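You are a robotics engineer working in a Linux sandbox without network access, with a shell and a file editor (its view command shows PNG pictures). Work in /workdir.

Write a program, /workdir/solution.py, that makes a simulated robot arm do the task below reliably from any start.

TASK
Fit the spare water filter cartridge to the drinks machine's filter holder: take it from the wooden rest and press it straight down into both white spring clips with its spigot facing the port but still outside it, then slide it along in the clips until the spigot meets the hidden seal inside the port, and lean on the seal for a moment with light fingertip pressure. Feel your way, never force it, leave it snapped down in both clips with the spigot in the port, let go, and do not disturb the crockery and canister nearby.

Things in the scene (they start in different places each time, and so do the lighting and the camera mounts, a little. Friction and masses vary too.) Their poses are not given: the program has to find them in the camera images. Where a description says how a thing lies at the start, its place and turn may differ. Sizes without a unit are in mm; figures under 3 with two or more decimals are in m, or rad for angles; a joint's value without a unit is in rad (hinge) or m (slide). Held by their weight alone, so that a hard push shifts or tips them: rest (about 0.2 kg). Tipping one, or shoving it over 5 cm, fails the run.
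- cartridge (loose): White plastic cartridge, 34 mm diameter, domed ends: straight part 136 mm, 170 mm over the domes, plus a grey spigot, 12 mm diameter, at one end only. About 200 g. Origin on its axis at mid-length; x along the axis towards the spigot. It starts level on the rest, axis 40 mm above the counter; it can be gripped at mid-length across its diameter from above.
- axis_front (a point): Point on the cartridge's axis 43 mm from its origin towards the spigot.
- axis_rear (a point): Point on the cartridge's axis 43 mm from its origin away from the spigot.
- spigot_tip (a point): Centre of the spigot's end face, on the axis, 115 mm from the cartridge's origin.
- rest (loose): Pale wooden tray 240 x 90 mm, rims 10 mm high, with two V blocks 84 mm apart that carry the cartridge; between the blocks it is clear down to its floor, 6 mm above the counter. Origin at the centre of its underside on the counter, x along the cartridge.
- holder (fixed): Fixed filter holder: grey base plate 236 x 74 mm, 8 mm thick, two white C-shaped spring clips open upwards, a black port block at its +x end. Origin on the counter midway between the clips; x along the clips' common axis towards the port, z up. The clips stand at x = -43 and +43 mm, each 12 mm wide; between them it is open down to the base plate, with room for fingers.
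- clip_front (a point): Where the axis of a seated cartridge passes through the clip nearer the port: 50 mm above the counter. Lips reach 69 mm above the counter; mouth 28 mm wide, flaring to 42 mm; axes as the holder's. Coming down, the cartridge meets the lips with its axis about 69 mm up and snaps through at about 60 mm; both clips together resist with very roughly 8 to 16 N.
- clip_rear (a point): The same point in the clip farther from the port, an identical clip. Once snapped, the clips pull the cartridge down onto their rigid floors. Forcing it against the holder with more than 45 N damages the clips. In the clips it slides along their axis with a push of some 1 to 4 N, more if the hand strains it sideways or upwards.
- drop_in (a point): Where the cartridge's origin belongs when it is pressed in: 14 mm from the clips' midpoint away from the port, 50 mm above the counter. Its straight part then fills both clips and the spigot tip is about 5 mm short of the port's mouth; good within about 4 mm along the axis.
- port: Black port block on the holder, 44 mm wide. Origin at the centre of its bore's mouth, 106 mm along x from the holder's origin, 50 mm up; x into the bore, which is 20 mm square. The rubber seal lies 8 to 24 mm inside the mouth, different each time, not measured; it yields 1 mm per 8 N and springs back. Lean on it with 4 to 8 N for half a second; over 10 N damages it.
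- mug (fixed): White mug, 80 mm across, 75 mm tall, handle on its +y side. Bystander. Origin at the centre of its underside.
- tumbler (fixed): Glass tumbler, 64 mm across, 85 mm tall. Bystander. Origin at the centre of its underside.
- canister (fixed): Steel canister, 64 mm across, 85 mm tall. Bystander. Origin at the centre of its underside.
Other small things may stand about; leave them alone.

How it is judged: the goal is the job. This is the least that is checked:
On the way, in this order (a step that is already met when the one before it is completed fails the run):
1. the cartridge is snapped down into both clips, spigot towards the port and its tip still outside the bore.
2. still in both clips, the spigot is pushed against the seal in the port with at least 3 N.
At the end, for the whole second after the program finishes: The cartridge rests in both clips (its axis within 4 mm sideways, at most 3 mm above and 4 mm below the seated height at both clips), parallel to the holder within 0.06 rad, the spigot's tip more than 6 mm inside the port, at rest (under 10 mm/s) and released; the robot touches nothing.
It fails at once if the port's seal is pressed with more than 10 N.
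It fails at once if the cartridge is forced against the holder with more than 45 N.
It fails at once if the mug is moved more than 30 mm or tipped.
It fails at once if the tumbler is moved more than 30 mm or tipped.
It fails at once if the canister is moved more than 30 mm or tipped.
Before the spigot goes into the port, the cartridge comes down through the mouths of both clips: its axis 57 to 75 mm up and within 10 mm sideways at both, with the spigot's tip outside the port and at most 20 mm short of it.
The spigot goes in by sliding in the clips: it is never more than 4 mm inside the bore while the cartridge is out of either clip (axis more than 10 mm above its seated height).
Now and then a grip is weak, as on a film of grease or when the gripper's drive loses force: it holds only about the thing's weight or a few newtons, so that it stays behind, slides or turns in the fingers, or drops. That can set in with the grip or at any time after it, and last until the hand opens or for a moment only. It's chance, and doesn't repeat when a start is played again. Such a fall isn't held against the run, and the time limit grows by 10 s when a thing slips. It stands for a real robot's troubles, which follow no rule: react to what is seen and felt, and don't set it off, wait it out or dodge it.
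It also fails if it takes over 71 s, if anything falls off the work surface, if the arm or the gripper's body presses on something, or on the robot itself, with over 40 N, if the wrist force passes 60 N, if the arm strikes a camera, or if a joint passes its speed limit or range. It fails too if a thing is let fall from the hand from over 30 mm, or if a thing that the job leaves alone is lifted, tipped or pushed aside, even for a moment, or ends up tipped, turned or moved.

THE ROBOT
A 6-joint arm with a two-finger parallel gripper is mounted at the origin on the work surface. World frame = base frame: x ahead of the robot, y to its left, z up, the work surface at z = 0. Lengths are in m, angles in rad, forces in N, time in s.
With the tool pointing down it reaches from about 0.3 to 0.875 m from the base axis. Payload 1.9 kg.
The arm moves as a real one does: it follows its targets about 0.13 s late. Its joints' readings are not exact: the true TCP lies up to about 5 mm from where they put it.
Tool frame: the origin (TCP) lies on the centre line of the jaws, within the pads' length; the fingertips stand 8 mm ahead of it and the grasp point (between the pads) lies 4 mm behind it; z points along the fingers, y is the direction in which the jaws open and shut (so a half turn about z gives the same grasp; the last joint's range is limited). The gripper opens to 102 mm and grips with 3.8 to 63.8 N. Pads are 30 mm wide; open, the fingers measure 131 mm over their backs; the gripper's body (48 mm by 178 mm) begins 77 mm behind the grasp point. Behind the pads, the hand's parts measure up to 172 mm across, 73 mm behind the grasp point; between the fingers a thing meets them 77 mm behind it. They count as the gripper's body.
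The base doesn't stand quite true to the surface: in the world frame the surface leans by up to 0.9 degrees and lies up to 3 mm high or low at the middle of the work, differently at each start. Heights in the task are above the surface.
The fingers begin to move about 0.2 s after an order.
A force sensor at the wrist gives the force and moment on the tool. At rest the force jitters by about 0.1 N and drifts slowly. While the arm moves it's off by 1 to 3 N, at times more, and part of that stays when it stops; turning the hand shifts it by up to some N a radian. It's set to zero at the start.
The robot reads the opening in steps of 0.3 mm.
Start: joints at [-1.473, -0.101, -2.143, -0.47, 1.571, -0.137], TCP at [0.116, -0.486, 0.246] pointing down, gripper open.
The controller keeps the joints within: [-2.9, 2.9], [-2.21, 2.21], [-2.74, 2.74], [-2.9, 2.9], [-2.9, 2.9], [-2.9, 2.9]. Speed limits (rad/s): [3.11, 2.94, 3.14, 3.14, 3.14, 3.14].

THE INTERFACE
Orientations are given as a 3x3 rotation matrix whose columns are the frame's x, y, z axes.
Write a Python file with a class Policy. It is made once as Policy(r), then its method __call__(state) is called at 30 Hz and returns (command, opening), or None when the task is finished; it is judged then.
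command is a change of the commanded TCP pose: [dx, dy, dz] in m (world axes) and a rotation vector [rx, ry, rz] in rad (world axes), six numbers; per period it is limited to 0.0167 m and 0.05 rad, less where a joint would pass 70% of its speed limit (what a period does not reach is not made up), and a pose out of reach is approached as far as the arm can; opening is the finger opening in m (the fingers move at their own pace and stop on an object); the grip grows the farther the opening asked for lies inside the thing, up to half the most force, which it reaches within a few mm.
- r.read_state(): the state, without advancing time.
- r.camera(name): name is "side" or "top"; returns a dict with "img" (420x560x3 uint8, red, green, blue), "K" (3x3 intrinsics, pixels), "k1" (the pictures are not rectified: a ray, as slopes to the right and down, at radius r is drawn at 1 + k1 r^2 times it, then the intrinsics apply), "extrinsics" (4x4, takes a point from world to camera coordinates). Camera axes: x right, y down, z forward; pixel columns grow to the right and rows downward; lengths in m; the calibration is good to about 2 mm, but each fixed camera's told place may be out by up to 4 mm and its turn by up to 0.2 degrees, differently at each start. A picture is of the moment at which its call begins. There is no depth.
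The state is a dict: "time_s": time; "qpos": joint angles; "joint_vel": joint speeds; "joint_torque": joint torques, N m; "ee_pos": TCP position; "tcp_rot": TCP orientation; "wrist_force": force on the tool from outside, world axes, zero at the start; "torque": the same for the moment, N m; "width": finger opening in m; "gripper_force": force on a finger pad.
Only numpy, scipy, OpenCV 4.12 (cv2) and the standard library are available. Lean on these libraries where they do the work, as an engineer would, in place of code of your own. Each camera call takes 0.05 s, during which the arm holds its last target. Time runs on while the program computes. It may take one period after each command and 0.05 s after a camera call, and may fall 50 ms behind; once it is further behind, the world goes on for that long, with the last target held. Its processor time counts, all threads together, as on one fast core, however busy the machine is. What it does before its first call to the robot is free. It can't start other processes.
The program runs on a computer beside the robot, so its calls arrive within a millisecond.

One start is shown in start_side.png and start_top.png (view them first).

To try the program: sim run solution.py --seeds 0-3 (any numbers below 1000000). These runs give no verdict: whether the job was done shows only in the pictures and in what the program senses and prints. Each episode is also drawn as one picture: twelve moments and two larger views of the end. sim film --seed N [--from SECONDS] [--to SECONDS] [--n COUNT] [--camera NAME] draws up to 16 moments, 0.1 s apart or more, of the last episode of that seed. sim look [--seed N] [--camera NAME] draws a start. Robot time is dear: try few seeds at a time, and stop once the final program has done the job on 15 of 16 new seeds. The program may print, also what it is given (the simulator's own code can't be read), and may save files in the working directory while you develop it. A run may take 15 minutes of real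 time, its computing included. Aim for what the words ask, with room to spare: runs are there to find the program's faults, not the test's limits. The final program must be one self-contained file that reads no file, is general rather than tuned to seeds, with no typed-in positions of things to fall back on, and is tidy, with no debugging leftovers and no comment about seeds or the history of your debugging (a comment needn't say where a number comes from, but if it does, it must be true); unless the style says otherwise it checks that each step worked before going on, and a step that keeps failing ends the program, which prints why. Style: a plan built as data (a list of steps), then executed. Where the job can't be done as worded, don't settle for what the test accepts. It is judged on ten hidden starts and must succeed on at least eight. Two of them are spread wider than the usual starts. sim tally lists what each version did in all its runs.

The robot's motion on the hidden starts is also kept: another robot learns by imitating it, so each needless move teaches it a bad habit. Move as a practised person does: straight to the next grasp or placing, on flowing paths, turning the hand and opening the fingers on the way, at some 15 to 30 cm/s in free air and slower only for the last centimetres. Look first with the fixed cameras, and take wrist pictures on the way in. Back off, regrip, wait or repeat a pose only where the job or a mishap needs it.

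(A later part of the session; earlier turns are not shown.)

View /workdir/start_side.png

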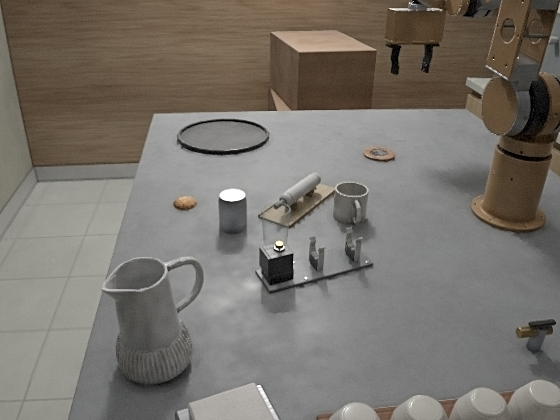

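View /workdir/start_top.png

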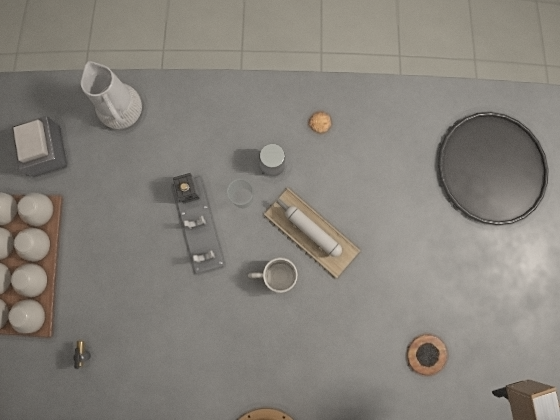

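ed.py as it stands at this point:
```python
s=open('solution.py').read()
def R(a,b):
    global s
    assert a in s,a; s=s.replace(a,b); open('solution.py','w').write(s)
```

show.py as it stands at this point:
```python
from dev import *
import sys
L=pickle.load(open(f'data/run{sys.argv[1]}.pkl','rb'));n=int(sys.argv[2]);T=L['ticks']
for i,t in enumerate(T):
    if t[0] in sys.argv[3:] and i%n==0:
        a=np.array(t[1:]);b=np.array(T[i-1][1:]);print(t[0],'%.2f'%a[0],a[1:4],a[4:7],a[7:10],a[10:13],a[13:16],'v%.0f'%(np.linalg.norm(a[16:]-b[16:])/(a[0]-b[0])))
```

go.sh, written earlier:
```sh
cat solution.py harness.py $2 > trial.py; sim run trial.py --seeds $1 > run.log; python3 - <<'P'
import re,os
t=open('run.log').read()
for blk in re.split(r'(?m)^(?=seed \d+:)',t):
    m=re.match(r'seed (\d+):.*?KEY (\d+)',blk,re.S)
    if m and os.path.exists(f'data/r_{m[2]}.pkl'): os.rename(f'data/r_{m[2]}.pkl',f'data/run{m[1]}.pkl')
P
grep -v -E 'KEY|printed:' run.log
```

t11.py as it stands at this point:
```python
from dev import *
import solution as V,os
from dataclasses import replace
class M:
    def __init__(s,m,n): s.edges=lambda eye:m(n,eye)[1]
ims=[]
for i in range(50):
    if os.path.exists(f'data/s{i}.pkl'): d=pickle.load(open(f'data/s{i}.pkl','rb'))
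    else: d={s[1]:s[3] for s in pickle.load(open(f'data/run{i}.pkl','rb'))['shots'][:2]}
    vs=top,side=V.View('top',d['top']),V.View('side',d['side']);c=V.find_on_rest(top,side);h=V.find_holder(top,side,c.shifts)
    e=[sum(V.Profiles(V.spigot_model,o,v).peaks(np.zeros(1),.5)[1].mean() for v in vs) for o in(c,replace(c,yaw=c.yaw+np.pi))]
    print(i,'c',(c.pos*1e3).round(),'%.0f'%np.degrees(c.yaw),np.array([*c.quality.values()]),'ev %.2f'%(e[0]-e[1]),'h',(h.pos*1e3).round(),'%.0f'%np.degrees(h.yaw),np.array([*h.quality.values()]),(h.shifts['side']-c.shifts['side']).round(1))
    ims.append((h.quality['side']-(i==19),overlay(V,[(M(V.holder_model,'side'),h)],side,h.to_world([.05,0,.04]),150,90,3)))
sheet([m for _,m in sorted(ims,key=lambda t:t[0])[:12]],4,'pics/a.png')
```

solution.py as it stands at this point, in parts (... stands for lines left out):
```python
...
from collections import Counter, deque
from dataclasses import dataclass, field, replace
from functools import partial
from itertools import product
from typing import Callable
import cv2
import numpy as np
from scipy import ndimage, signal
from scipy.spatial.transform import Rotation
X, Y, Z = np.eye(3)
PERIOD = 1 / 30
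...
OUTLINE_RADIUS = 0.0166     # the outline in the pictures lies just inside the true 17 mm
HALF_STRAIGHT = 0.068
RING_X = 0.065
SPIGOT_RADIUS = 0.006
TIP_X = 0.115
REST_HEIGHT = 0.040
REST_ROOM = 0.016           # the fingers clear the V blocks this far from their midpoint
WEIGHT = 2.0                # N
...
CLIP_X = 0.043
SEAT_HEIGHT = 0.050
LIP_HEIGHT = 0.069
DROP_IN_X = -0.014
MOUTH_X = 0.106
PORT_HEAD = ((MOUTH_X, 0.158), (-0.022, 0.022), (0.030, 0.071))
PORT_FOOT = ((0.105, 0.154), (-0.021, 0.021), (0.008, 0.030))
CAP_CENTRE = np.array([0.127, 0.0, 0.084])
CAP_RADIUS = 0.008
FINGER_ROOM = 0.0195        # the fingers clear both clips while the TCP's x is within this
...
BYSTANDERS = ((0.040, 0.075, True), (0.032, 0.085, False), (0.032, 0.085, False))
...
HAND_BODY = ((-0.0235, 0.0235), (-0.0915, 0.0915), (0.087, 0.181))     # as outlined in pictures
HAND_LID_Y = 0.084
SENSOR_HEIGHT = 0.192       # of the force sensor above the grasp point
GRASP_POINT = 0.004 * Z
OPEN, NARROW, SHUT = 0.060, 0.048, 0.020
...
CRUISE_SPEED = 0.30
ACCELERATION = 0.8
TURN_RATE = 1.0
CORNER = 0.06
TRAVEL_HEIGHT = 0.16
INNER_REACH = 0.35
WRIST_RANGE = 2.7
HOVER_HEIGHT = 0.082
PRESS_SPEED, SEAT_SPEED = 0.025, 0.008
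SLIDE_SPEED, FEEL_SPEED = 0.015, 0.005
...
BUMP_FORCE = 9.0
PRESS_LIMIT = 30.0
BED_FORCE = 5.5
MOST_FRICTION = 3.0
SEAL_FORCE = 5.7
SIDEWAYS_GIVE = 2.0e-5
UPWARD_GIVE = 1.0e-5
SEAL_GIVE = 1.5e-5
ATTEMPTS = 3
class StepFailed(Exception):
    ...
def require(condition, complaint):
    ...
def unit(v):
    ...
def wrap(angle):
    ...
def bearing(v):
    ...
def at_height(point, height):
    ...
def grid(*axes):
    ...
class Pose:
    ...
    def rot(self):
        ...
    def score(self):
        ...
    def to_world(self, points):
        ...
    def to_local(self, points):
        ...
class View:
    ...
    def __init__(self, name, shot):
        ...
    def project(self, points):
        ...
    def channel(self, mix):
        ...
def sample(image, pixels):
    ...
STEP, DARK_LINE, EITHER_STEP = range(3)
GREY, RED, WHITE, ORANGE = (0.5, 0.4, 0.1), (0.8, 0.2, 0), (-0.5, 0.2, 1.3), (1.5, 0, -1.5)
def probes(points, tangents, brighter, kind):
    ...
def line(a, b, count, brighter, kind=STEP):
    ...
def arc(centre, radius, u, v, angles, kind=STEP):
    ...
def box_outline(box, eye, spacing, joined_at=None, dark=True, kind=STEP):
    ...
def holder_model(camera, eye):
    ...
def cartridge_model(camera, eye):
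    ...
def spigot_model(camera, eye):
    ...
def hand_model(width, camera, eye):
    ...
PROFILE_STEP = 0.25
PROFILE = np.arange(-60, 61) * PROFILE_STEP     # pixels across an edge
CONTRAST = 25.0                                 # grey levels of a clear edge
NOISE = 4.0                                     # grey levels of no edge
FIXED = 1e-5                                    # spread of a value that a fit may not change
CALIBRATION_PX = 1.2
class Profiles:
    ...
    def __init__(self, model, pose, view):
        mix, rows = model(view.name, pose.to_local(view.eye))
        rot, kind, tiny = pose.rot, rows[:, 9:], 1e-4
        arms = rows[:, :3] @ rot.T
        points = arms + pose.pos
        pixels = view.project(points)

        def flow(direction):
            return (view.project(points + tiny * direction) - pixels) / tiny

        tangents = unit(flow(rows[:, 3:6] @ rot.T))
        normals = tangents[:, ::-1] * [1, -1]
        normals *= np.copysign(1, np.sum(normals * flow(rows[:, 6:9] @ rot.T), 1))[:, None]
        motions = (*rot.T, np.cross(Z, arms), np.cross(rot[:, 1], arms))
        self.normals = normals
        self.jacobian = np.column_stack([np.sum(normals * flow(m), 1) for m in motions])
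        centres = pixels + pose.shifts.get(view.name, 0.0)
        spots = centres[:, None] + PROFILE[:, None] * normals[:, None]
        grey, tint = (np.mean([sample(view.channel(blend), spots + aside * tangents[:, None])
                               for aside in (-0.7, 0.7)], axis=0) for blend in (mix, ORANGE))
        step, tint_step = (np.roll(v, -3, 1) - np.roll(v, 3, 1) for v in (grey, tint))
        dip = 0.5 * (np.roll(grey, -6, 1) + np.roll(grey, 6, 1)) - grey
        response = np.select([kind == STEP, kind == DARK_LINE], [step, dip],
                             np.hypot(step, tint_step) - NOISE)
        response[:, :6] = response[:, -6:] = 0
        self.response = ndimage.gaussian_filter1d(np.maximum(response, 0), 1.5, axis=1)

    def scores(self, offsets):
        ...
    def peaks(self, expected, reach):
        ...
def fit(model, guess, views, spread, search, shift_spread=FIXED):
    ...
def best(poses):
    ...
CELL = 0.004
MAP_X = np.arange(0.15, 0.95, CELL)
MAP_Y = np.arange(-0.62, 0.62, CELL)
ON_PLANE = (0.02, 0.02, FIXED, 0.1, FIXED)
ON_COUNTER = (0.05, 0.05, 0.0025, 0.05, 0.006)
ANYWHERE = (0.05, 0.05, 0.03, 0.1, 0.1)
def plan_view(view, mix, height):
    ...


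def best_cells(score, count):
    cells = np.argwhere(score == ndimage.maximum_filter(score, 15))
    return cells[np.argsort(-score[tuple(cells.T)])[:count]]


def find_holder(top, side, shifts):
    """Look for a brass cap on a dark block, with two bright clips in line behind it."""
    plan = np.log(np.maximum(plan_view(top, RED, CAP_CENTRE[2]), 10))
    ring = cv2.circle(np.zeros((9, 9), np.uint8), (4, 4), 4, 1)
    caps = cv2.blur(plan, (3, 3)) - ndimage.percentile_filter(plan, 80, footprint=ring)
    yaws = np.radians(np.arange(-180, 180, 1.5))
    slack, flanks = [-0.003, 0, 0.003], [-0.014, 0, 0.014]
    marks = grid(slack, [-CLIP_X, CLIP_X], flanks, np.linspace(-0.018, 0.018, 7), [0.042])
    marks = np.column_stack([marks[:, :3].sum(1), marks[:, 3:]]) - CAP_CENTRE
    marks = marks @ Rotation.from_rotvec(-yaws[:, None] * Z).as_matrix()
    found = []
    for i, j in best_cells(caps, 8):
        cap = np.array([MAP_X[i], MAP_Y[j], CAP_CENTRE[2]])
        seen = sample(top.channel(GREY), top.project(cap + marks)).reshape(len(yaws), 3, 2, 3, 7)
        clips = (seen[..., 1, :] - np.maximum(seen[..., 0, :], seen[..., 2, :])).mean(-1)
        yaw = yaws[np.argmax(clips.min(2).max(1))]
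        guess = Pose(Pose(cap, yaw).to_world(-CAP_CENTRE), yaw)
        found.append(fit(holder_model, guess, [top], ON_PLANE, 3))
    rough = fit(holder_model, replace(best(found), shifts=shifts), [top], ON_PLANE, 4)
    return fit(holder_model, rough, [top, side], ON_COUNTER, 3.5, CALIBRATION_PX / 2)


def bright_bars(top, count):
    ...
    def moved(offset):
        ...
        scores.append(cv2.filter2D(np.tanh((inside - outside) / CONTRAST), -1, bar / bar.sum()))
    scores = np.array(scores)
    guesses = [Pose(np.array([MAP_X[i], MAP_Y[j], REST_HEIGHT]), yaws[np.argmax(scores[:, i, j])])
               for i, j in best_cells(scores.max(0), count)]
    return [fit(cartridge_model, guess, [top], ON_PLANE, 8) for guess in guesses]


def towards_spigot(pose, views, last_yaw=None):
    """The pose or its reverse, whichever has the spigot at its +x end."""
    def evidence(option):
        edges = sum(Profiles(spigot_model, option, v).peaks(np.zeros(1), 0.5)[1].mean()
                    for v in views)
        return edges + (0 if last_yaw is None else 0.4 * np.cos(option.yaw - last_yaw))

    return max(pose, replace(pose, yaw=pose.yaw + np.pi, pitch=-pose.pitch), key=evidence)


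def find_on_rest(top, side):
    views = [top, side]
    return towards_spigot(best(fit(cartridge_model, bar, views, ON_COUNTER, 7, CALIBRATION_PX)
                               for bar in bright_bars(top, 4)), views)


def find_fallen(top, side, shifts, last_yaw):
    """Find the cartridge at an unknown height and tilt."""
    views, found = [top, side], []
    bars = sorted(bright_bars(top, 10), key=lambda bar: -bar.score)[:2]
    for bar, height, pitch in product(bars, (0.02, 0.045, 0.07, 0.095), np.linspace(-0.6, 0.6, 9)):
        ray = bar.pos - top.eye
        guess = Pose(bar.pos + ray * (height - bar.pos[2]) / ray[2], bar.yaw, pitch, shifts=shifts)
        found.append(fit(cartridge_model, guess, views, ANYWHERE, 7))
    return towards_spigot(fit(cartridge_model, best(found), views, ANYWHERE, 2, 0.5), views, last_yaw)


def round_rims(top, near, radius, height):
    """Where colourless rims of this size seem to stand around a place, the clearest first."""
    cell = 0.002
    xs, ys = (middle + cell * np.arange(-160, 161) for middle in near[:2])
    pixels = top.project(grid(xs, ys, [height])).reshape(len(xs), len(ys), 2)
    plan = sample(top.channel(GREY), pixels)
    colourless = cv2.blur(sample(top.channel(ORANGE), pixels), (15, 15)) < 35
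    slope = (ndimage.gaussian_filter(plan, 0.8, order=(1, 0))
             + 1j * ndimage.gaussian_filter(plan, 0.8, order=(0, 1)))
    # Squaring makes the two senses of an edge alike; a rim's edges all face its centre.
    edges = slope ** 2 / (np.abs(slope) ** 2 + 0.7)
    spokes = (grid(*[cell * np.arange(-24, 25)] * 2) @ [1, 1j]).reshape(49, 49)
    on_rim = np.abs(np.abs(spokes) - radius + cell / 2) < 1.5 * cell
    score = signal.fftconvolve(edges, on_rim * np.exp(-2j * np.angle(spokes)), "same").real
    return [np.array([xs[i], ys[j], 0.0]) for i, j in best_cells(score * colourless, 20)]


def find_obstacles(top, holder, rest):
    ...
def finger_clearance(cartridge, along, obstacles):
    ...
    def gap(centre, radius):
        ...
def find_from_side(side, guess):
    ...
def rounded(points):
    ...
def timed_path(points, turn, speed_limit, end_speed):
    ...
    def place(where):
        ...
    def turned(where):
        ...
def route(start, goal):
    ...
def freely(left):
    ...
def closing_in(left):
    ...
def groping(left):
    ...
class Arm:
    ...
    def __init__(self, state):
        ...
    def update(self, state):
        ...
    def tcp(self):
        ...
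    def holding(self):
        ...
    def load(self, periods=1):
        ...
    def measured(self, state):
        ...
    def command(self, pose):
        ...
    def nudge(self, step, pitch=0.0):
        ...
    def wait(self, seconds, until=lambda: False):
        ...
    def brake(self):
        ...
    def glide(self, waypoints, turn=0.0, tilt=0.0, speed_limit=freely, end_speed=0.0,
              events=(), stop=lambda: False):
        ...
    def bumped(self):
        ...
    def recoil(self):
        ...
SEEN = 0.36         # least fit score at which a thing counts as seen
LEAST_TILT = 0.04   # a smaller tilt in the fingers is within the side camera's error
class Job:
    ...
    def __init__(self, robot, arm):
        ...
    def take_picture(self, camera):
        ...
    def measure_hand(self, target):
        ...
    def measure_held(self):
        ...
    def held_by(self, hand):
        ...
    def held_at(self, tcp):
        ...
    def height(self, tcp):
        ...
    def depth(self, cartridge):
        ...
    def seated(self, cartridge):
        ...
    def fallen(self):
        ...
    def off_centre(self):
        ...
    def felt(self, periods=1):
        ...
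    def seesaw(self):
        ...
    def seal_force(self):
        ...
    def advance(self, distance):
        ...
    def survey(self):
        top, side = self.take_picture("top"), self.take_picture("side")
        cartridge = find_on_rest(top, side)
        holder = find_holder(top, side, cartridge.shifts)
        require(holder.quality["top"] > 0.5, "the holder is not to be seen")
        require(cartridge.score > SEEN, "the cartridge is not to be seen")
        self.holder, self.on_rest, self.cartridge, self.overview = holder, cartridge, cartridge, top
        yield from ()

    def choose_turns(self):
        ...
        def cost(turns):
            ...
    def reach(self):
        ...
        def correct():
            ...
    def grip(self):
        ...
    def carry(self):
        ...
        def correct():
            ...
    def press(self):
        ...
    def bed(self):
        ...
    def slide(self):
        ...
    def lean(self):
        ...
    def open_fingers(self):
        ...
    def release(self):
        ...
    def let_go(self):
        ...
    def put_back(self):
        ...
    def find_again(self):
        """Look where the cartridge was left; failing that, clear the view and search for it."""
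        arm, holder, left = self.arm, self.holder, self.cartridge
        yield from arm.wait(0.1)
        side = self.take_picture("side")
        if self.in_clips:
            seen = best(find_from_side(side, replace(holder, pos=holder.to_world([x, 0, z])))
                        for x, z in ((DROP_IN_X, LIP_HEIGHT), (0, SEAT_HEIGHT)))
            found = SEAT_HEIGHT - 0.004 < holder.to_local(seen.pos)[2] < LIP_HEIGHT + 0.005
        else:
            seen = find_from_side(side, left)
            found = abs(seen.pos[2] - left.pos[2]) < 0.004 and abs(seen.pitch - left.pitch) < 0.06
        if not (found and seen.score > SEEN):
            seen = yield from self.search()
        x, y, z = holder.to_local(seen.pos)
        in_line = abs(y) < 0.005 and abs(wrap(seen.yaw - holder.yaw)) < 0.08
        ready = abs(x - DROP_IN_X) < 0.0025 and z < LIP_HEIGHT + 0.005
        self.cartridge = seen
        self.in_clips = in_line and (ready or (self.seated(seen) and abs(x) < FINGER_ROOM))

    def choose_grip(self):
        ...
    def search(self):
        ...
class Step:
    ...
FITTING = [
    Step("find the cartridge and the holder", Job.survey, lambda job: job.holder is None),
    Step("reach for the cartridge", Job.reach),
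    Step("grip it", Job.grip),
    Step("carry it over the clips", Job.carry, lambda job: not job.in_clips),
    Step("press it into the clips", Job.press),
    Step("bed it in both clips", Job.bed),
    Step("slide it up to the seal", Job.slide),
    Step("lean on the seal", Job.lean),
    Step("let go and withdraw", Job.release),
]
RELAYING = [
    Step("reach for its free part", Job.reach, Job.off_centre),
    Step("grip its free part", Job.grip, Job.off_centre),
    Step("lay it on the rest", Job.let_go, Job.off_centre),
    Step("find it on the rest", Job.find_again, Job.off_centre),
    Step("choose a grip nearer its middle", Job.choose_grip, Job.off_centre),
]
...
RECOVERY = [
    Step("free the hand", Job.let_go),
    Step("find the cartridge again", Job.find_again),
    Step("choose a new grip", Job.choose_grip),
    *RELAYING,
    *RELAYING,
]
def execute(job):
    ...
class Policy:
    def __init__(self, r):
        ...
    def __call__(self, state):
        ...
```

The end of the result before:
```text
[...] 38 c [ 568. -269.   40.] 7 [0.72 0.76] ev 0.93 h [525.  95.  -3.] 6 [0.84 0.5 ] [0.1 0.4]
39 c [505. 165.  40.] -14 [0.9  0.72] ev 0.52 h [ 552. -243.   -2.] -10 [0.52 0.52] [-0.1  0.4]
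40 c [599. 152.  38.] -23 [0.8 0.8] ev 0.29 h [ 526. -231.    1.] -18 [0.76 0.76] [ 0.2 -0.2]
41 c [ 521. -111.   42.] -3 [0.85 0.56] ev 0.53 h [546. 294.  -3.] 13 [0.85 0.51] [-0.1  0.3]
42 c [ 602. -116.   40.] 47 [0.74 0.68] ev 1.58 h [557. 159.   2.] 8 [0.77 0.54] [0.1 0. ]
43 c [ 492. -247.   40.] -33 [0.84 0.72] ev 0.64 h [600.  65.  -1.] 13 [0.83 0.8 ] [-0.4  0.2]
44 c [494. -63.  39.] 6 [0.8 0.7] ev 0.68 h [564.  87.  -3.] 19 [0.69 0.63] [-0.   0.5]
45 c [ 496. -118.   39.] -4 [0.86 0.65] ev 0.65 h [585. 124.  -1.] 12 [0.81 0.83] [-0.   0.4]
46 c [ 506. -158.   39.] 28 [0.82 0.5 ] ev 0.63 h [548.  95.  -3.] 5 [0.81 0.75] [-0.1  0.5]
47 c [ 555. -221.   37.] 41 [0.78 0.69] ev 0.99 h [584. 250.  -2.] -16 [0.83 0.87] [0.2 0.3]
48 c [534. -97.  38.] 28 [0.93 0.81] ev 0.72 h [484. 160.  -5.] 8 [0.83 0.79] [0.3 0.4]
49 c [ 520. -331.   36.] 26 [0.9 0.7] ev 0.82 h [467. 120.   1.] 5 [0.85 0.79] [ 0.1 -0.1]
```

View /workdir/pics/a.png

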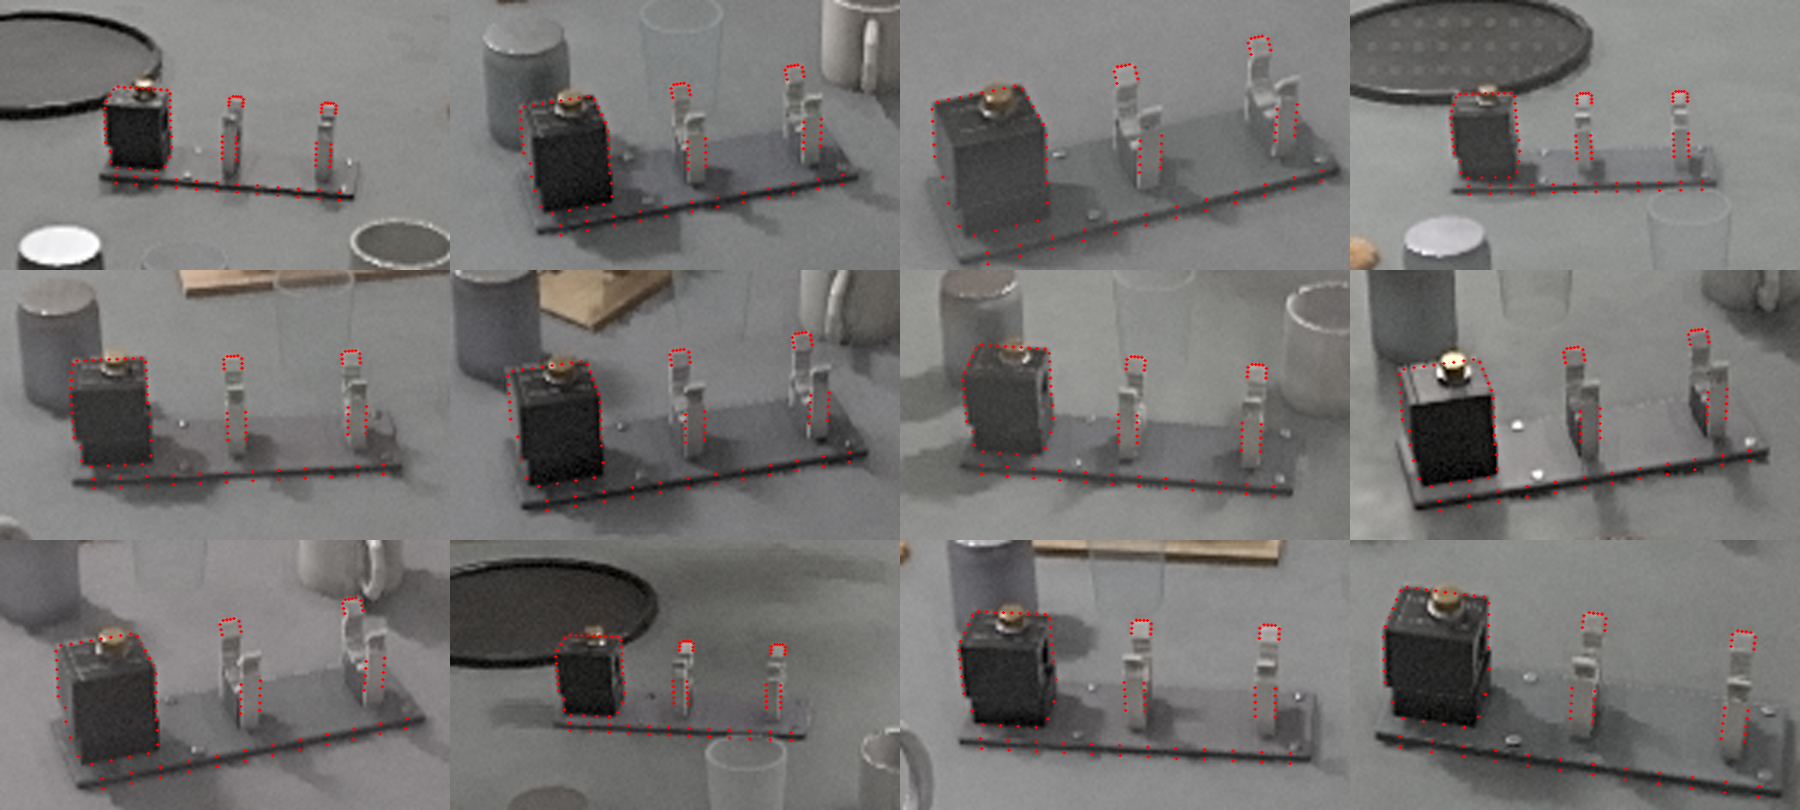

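```bash
cd /workdir; python3 - <<'E'
from ed import R
import ed
s=ed.s;R(s[s.index('def towards_spigot'):s.index('def find_on_rest')],'''def spigot_evidence(pose, view):
    """High where a colourless rod with two clear flanks stands out from the +x end."""
    flanks = Profiles(spigot_model, pose, view).peaks(np.zeros(1), 0.5)[1].reshape(2, -1)
    core = pose.to_world(np.linspace(0.090, 0.106, 8)[:, None] * X)
    tint = sample(view.channel(ORANGE), view.project(core[None]) + pose.shifts[view.name])
    return flanks.mean(1).min() - np.tanh(tint.mean() / 50)


def towards_spigot(pose, views, last_yaw=None):
    """The pose or its reverse, whichever has the spigot at its +x end."""
    def evidence(option):
        memory = 0 if last_yaw is None else 0.4 * np.cos(option.yaw - last_yaw)
        return memory + sum(spigot_evidence(option, view) for view in views)

    return max(pose, replace(pose, yaw=pose.yaw + np.pi, pitch=-pose.pitch), key=evidence)


''')
R('''    rough = fit(holder_model, replace(best(found), shifts=shifts), [top], ON_PLANE, 4)
''','''    rough = replace(best(found), shifts=shifts)
    rough = best(fit(holder_model, replace(rough, yaw=rough.yaw + turn), [top], ON_PLANE, 5)
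                 for turn in np.linspace(-0.08, 0.08, 9))
''')
E
sed -i 's/V.Profiles(V.spigot_model,o,v).peaks(np.zeros(1),.5)\[1\].mean()/V.spigot_evidence(o,v)/; s/^    ims.append.*/    ims.append((h.quality["top"],overlay(V,[(M(V.holder_model,"top"),h)],top,h.to_world([.05,0,.04]),110,120,4)));im2.append((e[0]-e[1]-9*(i in(24,27)),overlay(V,[(M(V.spigot_model,"top"),c)],top,c.pos,110,120,4)))/; s/^ims=\[\]/ims=[];im2=[]/; s/^sheet.*/sheet([m for L in(ims,im2) for _,m in sorted(L,key=lambda t:t[0])[:4]],4,"pics\/a.png")/' t11.py; python3 t11.py > o.txt; grep -oE 'ev [0-9.]+' o.txt | sort | head -5; grep -E '^(13|24|27|37|39|44) ' o.txt; grep -oE '\] -?[0-9]{3} \[' o.txt
```

View /workdir/pics/a.png

```text
ev 0.57
ev 0.65
ev 0.70
ev 0.71
ev 0.73
13 c [623.  99.  40.] -33 [0.86 0.82] ev 1.26 h [ 513. -276.   -1.] -10 [0.79 0.74] [-0.3  0.3]
24 c [528. 277.  42.] -27 [0.78 0.72] ev 0.87 h [ 498. -116.   -3.] -0 [0.79 0.75] [-0.2  0.5]
27 c [482. 163.  39.] -25 [0.88 0.81] ev 0.73 h [ 540. -283.   -3.] -7 [0.91 0.67] [-0.4  0.7]
37 c [530. 165.  37.] -29 [0.88 0.84] ev 1.34 h [ 508. -310.    2.] 8 [0.82 0.75] [-0.2 -0.5]
39 c [505. 165.  40.] -14 [0.9  0.72] ev 1.33 h [ 553. -246.   -2.] -8 [0.71 0.54] [-0.1  0.5]
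44 c [494. -63.  39.] 6 [0.8 0.7] ev 1.32 h [564.  88.  -3.] 19 [0.83 0.69] [-0.1  0.3]
```

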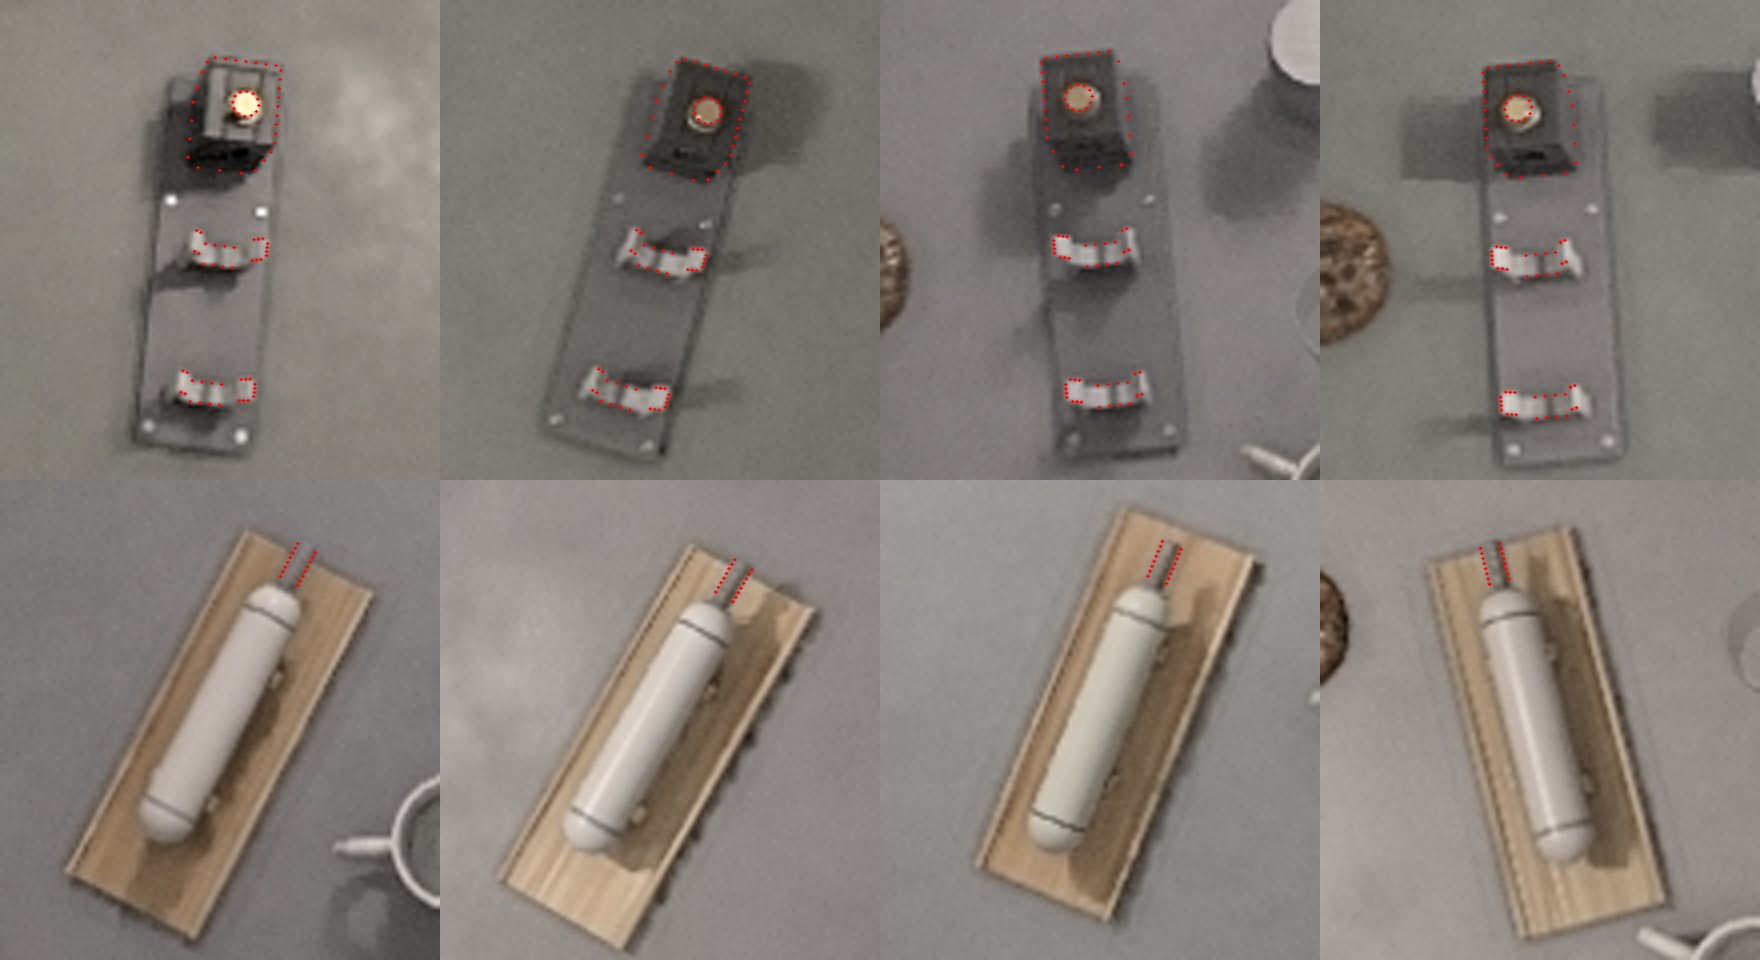

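```bash
cd /workdir; python3 - <<'E'
from ed import R
R('''    plan = np.log(np.maximum(plan_view(top, RED, CAP_CENTRE[2]), 10))
    ring = cv2.circle(np.zeros((9, 9), np.uint8), (4, 4), 4, 1)
    caps = cv2.blur(plan, (3, 3)) - ndimage.percentile_filter(plan, 80, footprint=ring)
''','''    caps = [*spots(np.log(np.maximum(plan_view(top, RED, CAP_CENTRE[2]), 10)), 6),
            *spots(plan_view(top, ORANGE, CAP_CENTRE[2]), 3)]
''')
R('for i, j in best_cells(caps, 8):','for i, j in caps:')
R('def find_holder(','''def spots(plan, count):
    """The cells at which a patch of the cap's size stands out most from what is round it."""
    ring = cv2.circle(np.zeros((9, 9), np.uint8), (4, 4), 4, 1)
    around = ndimage.percentile_filter(plan, 80, footprint=ring)
    return best_cells(cv2.blur(plan, (3, 3)) - around, count)


def find_holder(''')
R('        spots = centres','        across = centres');R('spots + aside','across + aside')
R('holder.quality["top"] > 0.5','holder.quality["top"] > 0.48')
E
python3 t11.py | diff - o.txt | wc -l; echo drop 1.0 >mode; bash go.sh 15 f.py; echo drop 1.35 >mode; bash go.sh 19 f.py; bash go.sh 24,39,41,29
```

```text
8
seed 15: ran (47.68 s, 2.22 s of it while the program computed)
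  peaks (forces smoothed over 0.04 s; joint_speed as a share of its limit): {'wrist_N': 12.6, 'joint_speed': 0.31}
     hand reach [-1.5  5.2  3.9] [45.2 68.2]
      INJECT drop 4.8
    Could not carry it over the clips: the cartridge slipped out of the fingers.
     cart find_again 5.9s [  67.8 -268.9    8.8] d [  6.7   0.  -28.8] pitch 6.9 q 0.40 depth 76.8
     fallen 7.6s [535.7  57.1  15. ] [-8.9  0.8] [92.9 70.1]
     fallen 8.3s [535.6  57.   15. ] [-9.   0.3] [91.3 68.7]
     hand reach [-3.   4.8  1.5] [42.6 67.3]
     cart find_again 16.7s [  44.5 -269.4   41.1] d [-20.6  -0.    3.4] pitch -0.3 q 0.42 depth 53.5
     hand reach [-1.6  5.4  4.6] [47.2 67.1]
    Could not grip it: the fingers did not close on the cartridge.
     cart find_again 20.1s [  28.5 -269.7   46.9] d [-16.   -0.    5.9] pitch 35.0 q 0.27 depth 37.5
     fallen 22.2s [535.3  57.9  15.3] [-7.   0.3] [93.9 72.1]
     fallen 22.8s [535.2  57.9  15.3] [-7.   0.2] [92.4 67.3]
     hand reach [-2.9  5.   2.1] [42.7 64.7]
     cart find_again 33.7s [  70.3 -268.9   37.9] d [ 0.2 -0.   0.3] pitch 0.3 q 0.67 depth 79.3
     hand carry [-3.9  4.3  2.6] [45.9 63.2]
     cart carry 36.7s [-16.3  -2.1 112.1] d [ 0.4 -0.   0.8] pitch 0.1 q 0.70 depth -7.3
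     cart bed 39.2s [-12.8   0.   50. ] d [ 0.  -0.  -0.6] pitch -0.0 q 0.63 depth -3.8
     cart release 46.3s [14.1 -0.4 50.5] d [-0.4 -0.  -0.4] pitch 0.2 q 0.63 depth 23.1
    The cartridge is fitted.
     SUM snap 13.2 lat 3.1 | fric 1.4 seal max 5.1 total max 6.5 depth 23.6 z 50.8 y -0.4
seed 15 drawn, picture: /workdir/pics/film_68_15.png
1 run
seed 19: stopped at 15.83 s: the force at the wrist passed 60 N (15.83 s, 1.27 s of it while the program computed)
  peaks (forces smoothed over 0.04 s; joint_speed as a share of its limit): {'wrist_N': 60.19, 'joint_speed': 0.3}
     hand reach [0.3 1.6 2.1] [37.9 74.2]
      INJECT drop 6.2
    Could not carry it over the clips: the cartridge slipped out of the fingers.
     cart find_again 7.3s [-89.  511.5  23.7] d [ -6.    0.  -19.6] pitch -0.4 q 0.26 depth -80.0
     fallen 8.9s [ 565.1 -229.1    1. ] [-10.   -1.3] [95.1 63.3]
     fallen 9.7s [ 565.1 -229.1    1.1] [-10.1  -1.2] [93.5 62.1]
     hand reach [5.5 6.3 3.3] [35.5 60.4]
seed 19 drawn, picture: /workdir/pics/film_69_19.png
1 run
seed 24: ran (15.05 s, 0.32 s of it while the program computed)
  peaks (forces smoothed over 0.04 s; joint_speed as a share of its limit): {'wrist_N': 10.32, 'joint_speed': 0.33}
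     hand reach [-3.6  2.3 -0.1] [40.1 66.3]
     hand carry [-1.2  4.5  0.4] [49.  57.5]
     cart carry 7.3s [-12.6   1.4 112.8] d [-0.4 -0.  -0.3] pitch -0.1 q 0.72 depth -3.6
     cart bed 9.5s [-13.6   1.7  51.9] d [ 0.3 -0.   0.3] pitch -0.2 q 0.70 depth -4.6
     cart release 13.7s [-0.1  1.8 52. ] d [-0.3 -0.  -0.8] pitch -0.2 q 0.80 depth 8.9
    The cartridge is fitted.
     SUM snap 8.5 lat 8.2 | fric 0.9 seal max 5.5 total max 6.5 depth 9.3 z 52.7 y 1.8
seed 39: ran (15.46 s, 0.26 s of it while the program computed)
  peaks (forces smoothed over 0.04 s; joint_speed as a share of its limit): {'wrist_N': 8.43, 'joint_speed': 0.28}
     hand reach [-0.6  0.5 -1.6] [40.3 63.3]
     hand carry [2.4 2.2 0.8] [44.9 65.7]
     cart carry 6.9s [-11.8   1.3 113.5] d [ 0.3 -0.  -1.4] pitch -0.5 q 0.75 depth -2.8
     cart bed 9.3s [-13.7   0.9  49.8] d [ 0.1  0.  -0.2] pitch -0.7 q 0.70 depth -4.7
     cart release 14.1s [ 2.4  1.  50.2] d [-0.6 -0.  -0.4] pitch -0.5 q 0.74 depth 11.4
    The cartridge is fitted.
     SUM snap 9.1 lat 5.8 | fric 0.5 seal max 5.2 total max 5.7 depth 12.0 z 50.6 y 0.9
seed 41: ran (15.3 s, 0.3 s of it while the program computed)
  peaks (forces smoothed over 0.04 s; joint_speed as a share of its limit): {'wrist_N': 8.05, 'joint_speed': 0.27}
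     hand reach [-2.3  4.6  0.8] [38.9 66.8]
     hand carry [-4.5  3.3  1.6] [44.1 54.5]
     cart carry 6.3s [-18.2  -1.7 112.7] d [-1.1 -0.   0.2] pitch -0.1 q 0.60 depth -9.2
     cart bed 8.8s [-12.9  -0.   49.9] d [ 0.1 -0.  -0. ] pitch -0.8 q 0.44 depth -3.9
     cart release 13.9s [ 5.1 -0.5 50.2] d [-0.2 -0.  -0.5] pitch -0.6 q 0.50 depth 14.1
    The cartridge is fitted.
     SUM snap 10.1 lat 1.8 | fric 0.6 seal max 5.4 total max 5.9 depth 14.5 z 50.6 y -0.5
seed 29: ran (16.53 s, 0.3 s of it while the program computed)
  peaks (forces smoothed over 0.04 s; joint_speed as a share of its limit): {'wrist_N': 7.06, 'joint_speed': 0.25}
     hand reach [ 0.5  3.6 -2.4] [37.3 62.6]
     hand carry [-4.1  2.7 -0.8] [45.  53.2]
     cart carry 6.3s [-19.4  -2.7 115.2] d [-0.8 -0.   1.4] pitch -0.2 q 0.61 depth -10.4
     cart bed 8.5s [-13.7  -0.7  50.4] d [ 0.4 -0.  -0.7] pitch 0.1 q 0.72 depth -4.7
     cart release 15.2s [12.7 -0.9 50.3] d [-0.  -0.  -0.9] pitch 0.4 q 0.82 depth 21.7
    The cartridge is fitted.
     SUM snap 9.1 lat 2.6 | fric 0.6 seal max 5.3 total max 5.9 depth 21.9 z 51.1 y -0.9
seed 24 drawn, picture: /workdir/pics/film_73_24.png
seed 29 drawn, picture: /workdir/pics/film_73_29.png
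seed 39 drawn, picture: /workdir/pics/film_73_39.png
seed 41 drawn, picture: /workdir/pics/film_73_41.png
4 run
```

```bash
cd /workdir; python3 show.py 15 3 grip let_go | awk '$2>14 && $2<17'; python3 - <<'E'
from ed import R
import ed
s=ed.s;R(s[s.index('def find_fallen'):s.index('def round_rims')],'''def find_fallen(top, side, holder, last_yaw):
    """Find the cartridge at any height and tilt above the counter on which the holder stands."""
    def lowest(pose):
        return pose.pos[2] - HALF_STRAIGHT * abs(np.sin(pose.pitch)) - OUTLINE_RADIUS

    views, found = [top, side], []
    bar = best(bright_bars(top, 10))
    ray = (bar.pos - top.eye) / (bar.pos - top.eye)[2]
    for lift, pitch in product(0.014 * np.arange(7), np.linspace(-0.6, 0.6, 11)):
        guess = Pose(bar.pos, bar.yaw, pitch, shifts=holder.shifts)
        guess = replace(guess, pos=bar.pos + ray * (holder.pos[2] + lift - lowest(guess)))
        found.append(fit(cartridge_model, guess, views, ANYWHERE, 3))
    seen = towards_spigot(best(pose for pose in found if lowest(pose) > holder.pos[2] - 0.007),
                          views, last_yaw)
    return replace(seen, pos=seen.pos + ray * max(holder.pos[2] - 0.002 - lowest(seen), 0))


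''')
R('''            found = abs(seen.pos[2] - left.pos[2]) < 0.004 and abs(seen.pitch - left.pitch) < 0.06
''','''            along, _, up = np.abs(left.to_local(seen.pos))
            found = along < 0.008 and up < 0.004 and abs(seen.pitch - left.pitch) < 0.06
''')
E
echo drop 1.35 >mode; bash go.sh 19,22 f.py;  echo drop 0.3 >mode; bash go.sh 20 f.py; echo drop 0.6 >mode; bash go.sh 21 f.py
```

```text
grip 15.33 [  4.15 -78.47  17.35] [ 0.07 -0.46  1.31] [0.4  0.04 1.86] [ 0.01 -0.04  0.02] [ 3.   48.05  0.  ] v9
grip 15.43 [  4.18 -78.46  16.82] [ 0.1  -0.45  0.78] [ 0.55 -0.06  2.16] [ 0.02 -0.04  0.01] [ 3.   48.05  0.  ] v4
grip 15.53 [  4.25 -78.45  16.8 ] [ 0.17 -0.43  0.75] [-0.17 -0.07  2.07] [ 0.02 -0.04 -0.01] [ 3.   44.62  0.  ] v1
let_go 15.63 [  5.58 -77.64  19.24] [ 0.2  -0.38 -0.98] [-0.17  0.34  1.93] [0.09 0.02 0.03] [ 3.   33.38 31.9 ] v1
let_go 15.73 [  5.51 -77.66  19.44] [ 0.16 -0.39 -9.85] [ 0.3   0.33 -0.93] [ 0.12 -0.    0.02] [ 3.   33.38 31.9 ] v5
let_go 15.83 [  4.55 -77.9   22.77] [ -0.76  -0.63 -23.4 ] [-0.49  2.61 -2.08] [0.38 0.13 0.11] [ 3.   33.38 31.9 ] v58
let_go 15.93 [  3.95 -77.69  34.5 ] [ -1.31  -0.42 -36.36] [-0.61  2.93 -2.7 ] [0.73 0.22 0.23] [ 3.   33.38 31.91] v147
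let_go 16.03 [  3.68 -76.96  54.44] [ -1.52   0.38 -45.96] [-1.28  6.26 -4.23] [1.49 0.44 0.44] [ 3.   33.38 31.94] v226
let_go 16.13 [  2.78 -76.11  80.99] [  0.07   0.   -28.2 ] [-2.91 11.19 -5.5 ] [2.25 0.74 0.62] [ 3.  33.7 32. ] v285
let_go 16.23 [  7.01 -76.62 110.93] [ 4.3  -0.51  1.73] [0.43 1.31 3.32] [ 0.06 -0.05  0.  ] [ 3.   33.38 31.89] v286
let_go 16.33 [  6.98 -75.71 116.73] [4.27 0.4  7.53] [0.12 1.07 0.66] [ 0.01  0.   -0.  ] [ 3.   33.38 31.89] v53
let_go 16.43 [  2.45 -76.82 108.74] [-0.27 -0.71 -0.46] [-0.51  0.24 -2.14] [-0.    0.07 -0.01] [ 3.   33.38 31.89] v83
let_go 16.53 [  1.35 -77.13 106.32] [-1.36 -1.02 -2.88] [-0.36 -0.29  1.31] [ 0.02 -0.02 -0.  ] [ 3.   42.43  0.  ] v5
seed 19: stopped at 9.02 s: the program stopped with an error, or used up its computing time (9.02 s, 0.24 s of it while the program computed)
  peaks (forces smoothed over 0.04 s; joint_speed as a share of its limit): {'wrist_N': 3.68, 'joint_speed': 0.28}
    Traceback (most recent call last):
      File "/workdir/trial.py", line 1149, in __call__
        out=_P.__call__(s,st);j=CUR['job'];h=j.holder
      File "/workdir/trial.py", line 1116, in __call__
        command = next(self.commands, None)
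      File "/workdir/trial.py", line 1097, in execute
        yield from step.action(job)
      File "/workdir/trial.py", line 1125, in act
        yield from st.action(job)
      File "/workdir/trial.py", line 1013, in find_again
        seen = yield from self.search()
               ^^^^^^^^^^^^^^^^^^^^^^^^
      File "/workdir/trial.py", line 1043, in search
        before, seen = seen, find_fallen(self.take_picture("top"), self.take_picture("side"),
                             ~~~~~~~~~~~^^^^^^^^^^^^^^^^^^^^^^^^^^^^^^^^^^^^^^^^^^^^^^^^^^^^^
      File "/workdir/trial.py", line 1138, in find_fallen
        p=_ff(*a);print(' fallen %.1fs'%CUR['job'].arm.state['time_s'],p.pos*1e3,np.degrees([p.yaw,p.pitch]),np.array([*p.quality.values()])*100);return p
      File "/workdir/trial.py", line 463, in find_fallen
        guess = Pose(bar.pos, bar.yaw, pitch, shifts=holder.shifts)
                                                     ^^^^^^^^^^^^^
    AttributeError: 'dict' object has no attribute 'shifts'
     hand reach [0.4 1.8 2.3] [38.7 74.4]
      INJECT drop 6.2
    Could not carry it over the clips: the cartridge slipped out of the fingers.
     cart find_again 7.3s [-81.5 515.2  23.9] d [  2.4   0.  -19.4] pitch -0.3 q 0.26 depth -72.5
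seed 22: stopped at 8.32 s: the program stopped with an error, or used up its computing time (8.32 s, 0.2 s of it while the program computed)
  peaks (forces smoothed over 0.04 s; joint_speed as a share of its limit): {'wrist_N': 3.5, 'joint_speed': 0.31}
    Traceback (most recent call last):
      File "/workdir/trial.py", line 1149, in __call__
        out=_P.__call__(s,st);j=CUR['job'];h=j.holder
      File "/workdir/trial.py", line 1116, in __call__
        command = next(self.commands, None)
      File "/workdir/trial.py", line 1097, in execute
        yield from step.action(job)
      File "/workdir/trial.py", line 1125, in act
        yield from st.action(job)
      File "/workdir/trial.py", line 1013, in find_again
        seen = yield from self.search()
               ^^^^^^^^^^^^^^^^^^^^^^^^
      File "/workdir/trial.py", line 1043, in search
        before, seen = seen, find_fallen(self.take_picture("top"), self.take_picture("side"),
                             ~~~~~~~~~~~^^^^^^^^^^^^^^^^^^^^^^^^^^^^^^^^^^^^^^^^^^^^^^^^^^^^^
      File "/workdir/trial.py", line 1138, in find_fallen
        p=_ff(*a);print(' fallen %.1fs'%CUR['job'].arm.state['time_s'],p.pos*1e3,np.degrees([p.yaw,p.pitch]),np.array([*p.quality.values()])*100);return p
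      File "/workdir/trial.py", line 463, in find_fallen
        guess = Pose(bar.pos, bar.yaw, pitch, shifts=holder.shifts)
                                                     ^^^^^^^^^^^^^
    AttributeError: 'dict' object has no attribute 'shifts'
     hand reach [-2.   1.5  1.1] [52.7 83.1]
      INJECT drop 5.7
    Could not carry it over the clips: the cartridge slipped out of the fingers.
     cart find_again 6.8s [112.5 325.3  54.5] d [ 4.9 -0.  14.7] pitch -0.0 q 0.27 depth 121.5
seed 19 drawn, picture: /workdir/pics/film_75_19.png
seed 22 drawn, picture: /workdir/pics/film_75_22.png
2 run
seed 20: ran (18.25 s, 0.27 s of it while the program computed)
  peaks (forces smoothed over 0.04 s; joint_speed as a share of its limit): {'wrist_N': 13.17, 'joint_speed': 0.48}
     hand reach [0.2 0.2 1.2] [46.9 87.1]
      INJECT drop 4.8
    Could not carry it over the clips: the cartridge slipped out of the fingers.
     cart find_again 5.9s [ 43.  291.3  34.7] d [-1.3 -0.  -2.8] pitch 1.1 q 0.64 depth 52.0
     hand reach [-0.4 -1.2  0.3] [45.3 84.7]
     hand carry [1.5 1.  2.1] [47.3 58.5]
     cart carry 9.9s [-10.9   2.6 115.3] d [ 1.5 -0.   1. ] pitch -0.0 q 0.68 depth -1.9
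     cart bed 12.4s [-12.5   0.6  50.7] d [ 0.1 -0.   0.5] pitch 0.4 q 0.66 depth -3.5
     cart release 16.9s [ 0.4  1.1 51. ] d [-0.5 -0.  -0.8] pitch 0.2 q 0.72 depth 9.4
    The cartridge is fitted.
     SUM snap 14.2 lat 5.6 | fric 1.4 seal max 5.0 total max 6.4 depth 10.0 z 51.7 y 1.1
seed 20 drawn, picture: /workdir/pics/film_76_20.png
1 run
seed 21: stopped at 7.42 s: the program stopped with an error, or used up its computing time (7.42 s, 0.2 s of it while the program computed)
  peaks (forces smoothed over 0.04 s; joint_speed as a share of its limit): {'wrist_N': 3.15, 'joint_speed': 0.27}
    Traceback (most recent call last):
      File "/workdir/trial.py", line 1149, in __call__
        out=_P.__call__(s,st);j=CUR['job'];h=j.holder
      File "/workdir/trial.py", line 1116, in __call__
        command = next(self.commands, None)
      File "/workdir/trial.py", line 1097, in execute
        yield from step.action(job)
      File "/workdir/trial.py", line 1125, in act
        yield from st.action(job)
      File "/workdir/trial.py", line 1013, in find_again
        seen = yield from self.search()
               ^^^^^^^^^^^^^^^^^^^^^^^^
      File "/workdir/trial.py", line 1043, in search
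        before, seen = seen, find_fallen(self.take_picture("top"), self.take_picture("side"),
                             ~~~~~~~~~~~^^^^^^^^^^^^^^^^^^^^^^^^^^^^^^^^^^^^^^^^^^^^^^^^^^^^^
      File "/workdir/trial.py", line 1138, in find_fallen
        p=_ff(*a);print(' fallen %.1fs'%CUR['job'].arm.state['time_s'],p.pos*1e3,np.degrees([p.yaw,p.pitch]),np.array([*p.quality.values()])*100);return p
      File "/workdir/trial.py", line 463, in find_fallen
        guess = Pose(bar.pos, bar.yaw, pitch, shifts=holder.shifts)
                                                     ^^^^^^^^^^^^^
    AttributeError: 'dict' object has no attribute 'shifts'
     hand reach [ 0.7  3.2 -2.9] [38.5 71.4]
      INJECT drop 4.3
    Could not carry it over the clips: the cartridge slipped out of the fingers.
     cart find_again 5.5s [ 121.9 -342.5   16.9] d [ 23.1   0.  -25.1] pitch 5.9 q 0.45 depth 130.9
seed 21 drawn, picture: /workdir/pics/film_77_21.png
1 run
```

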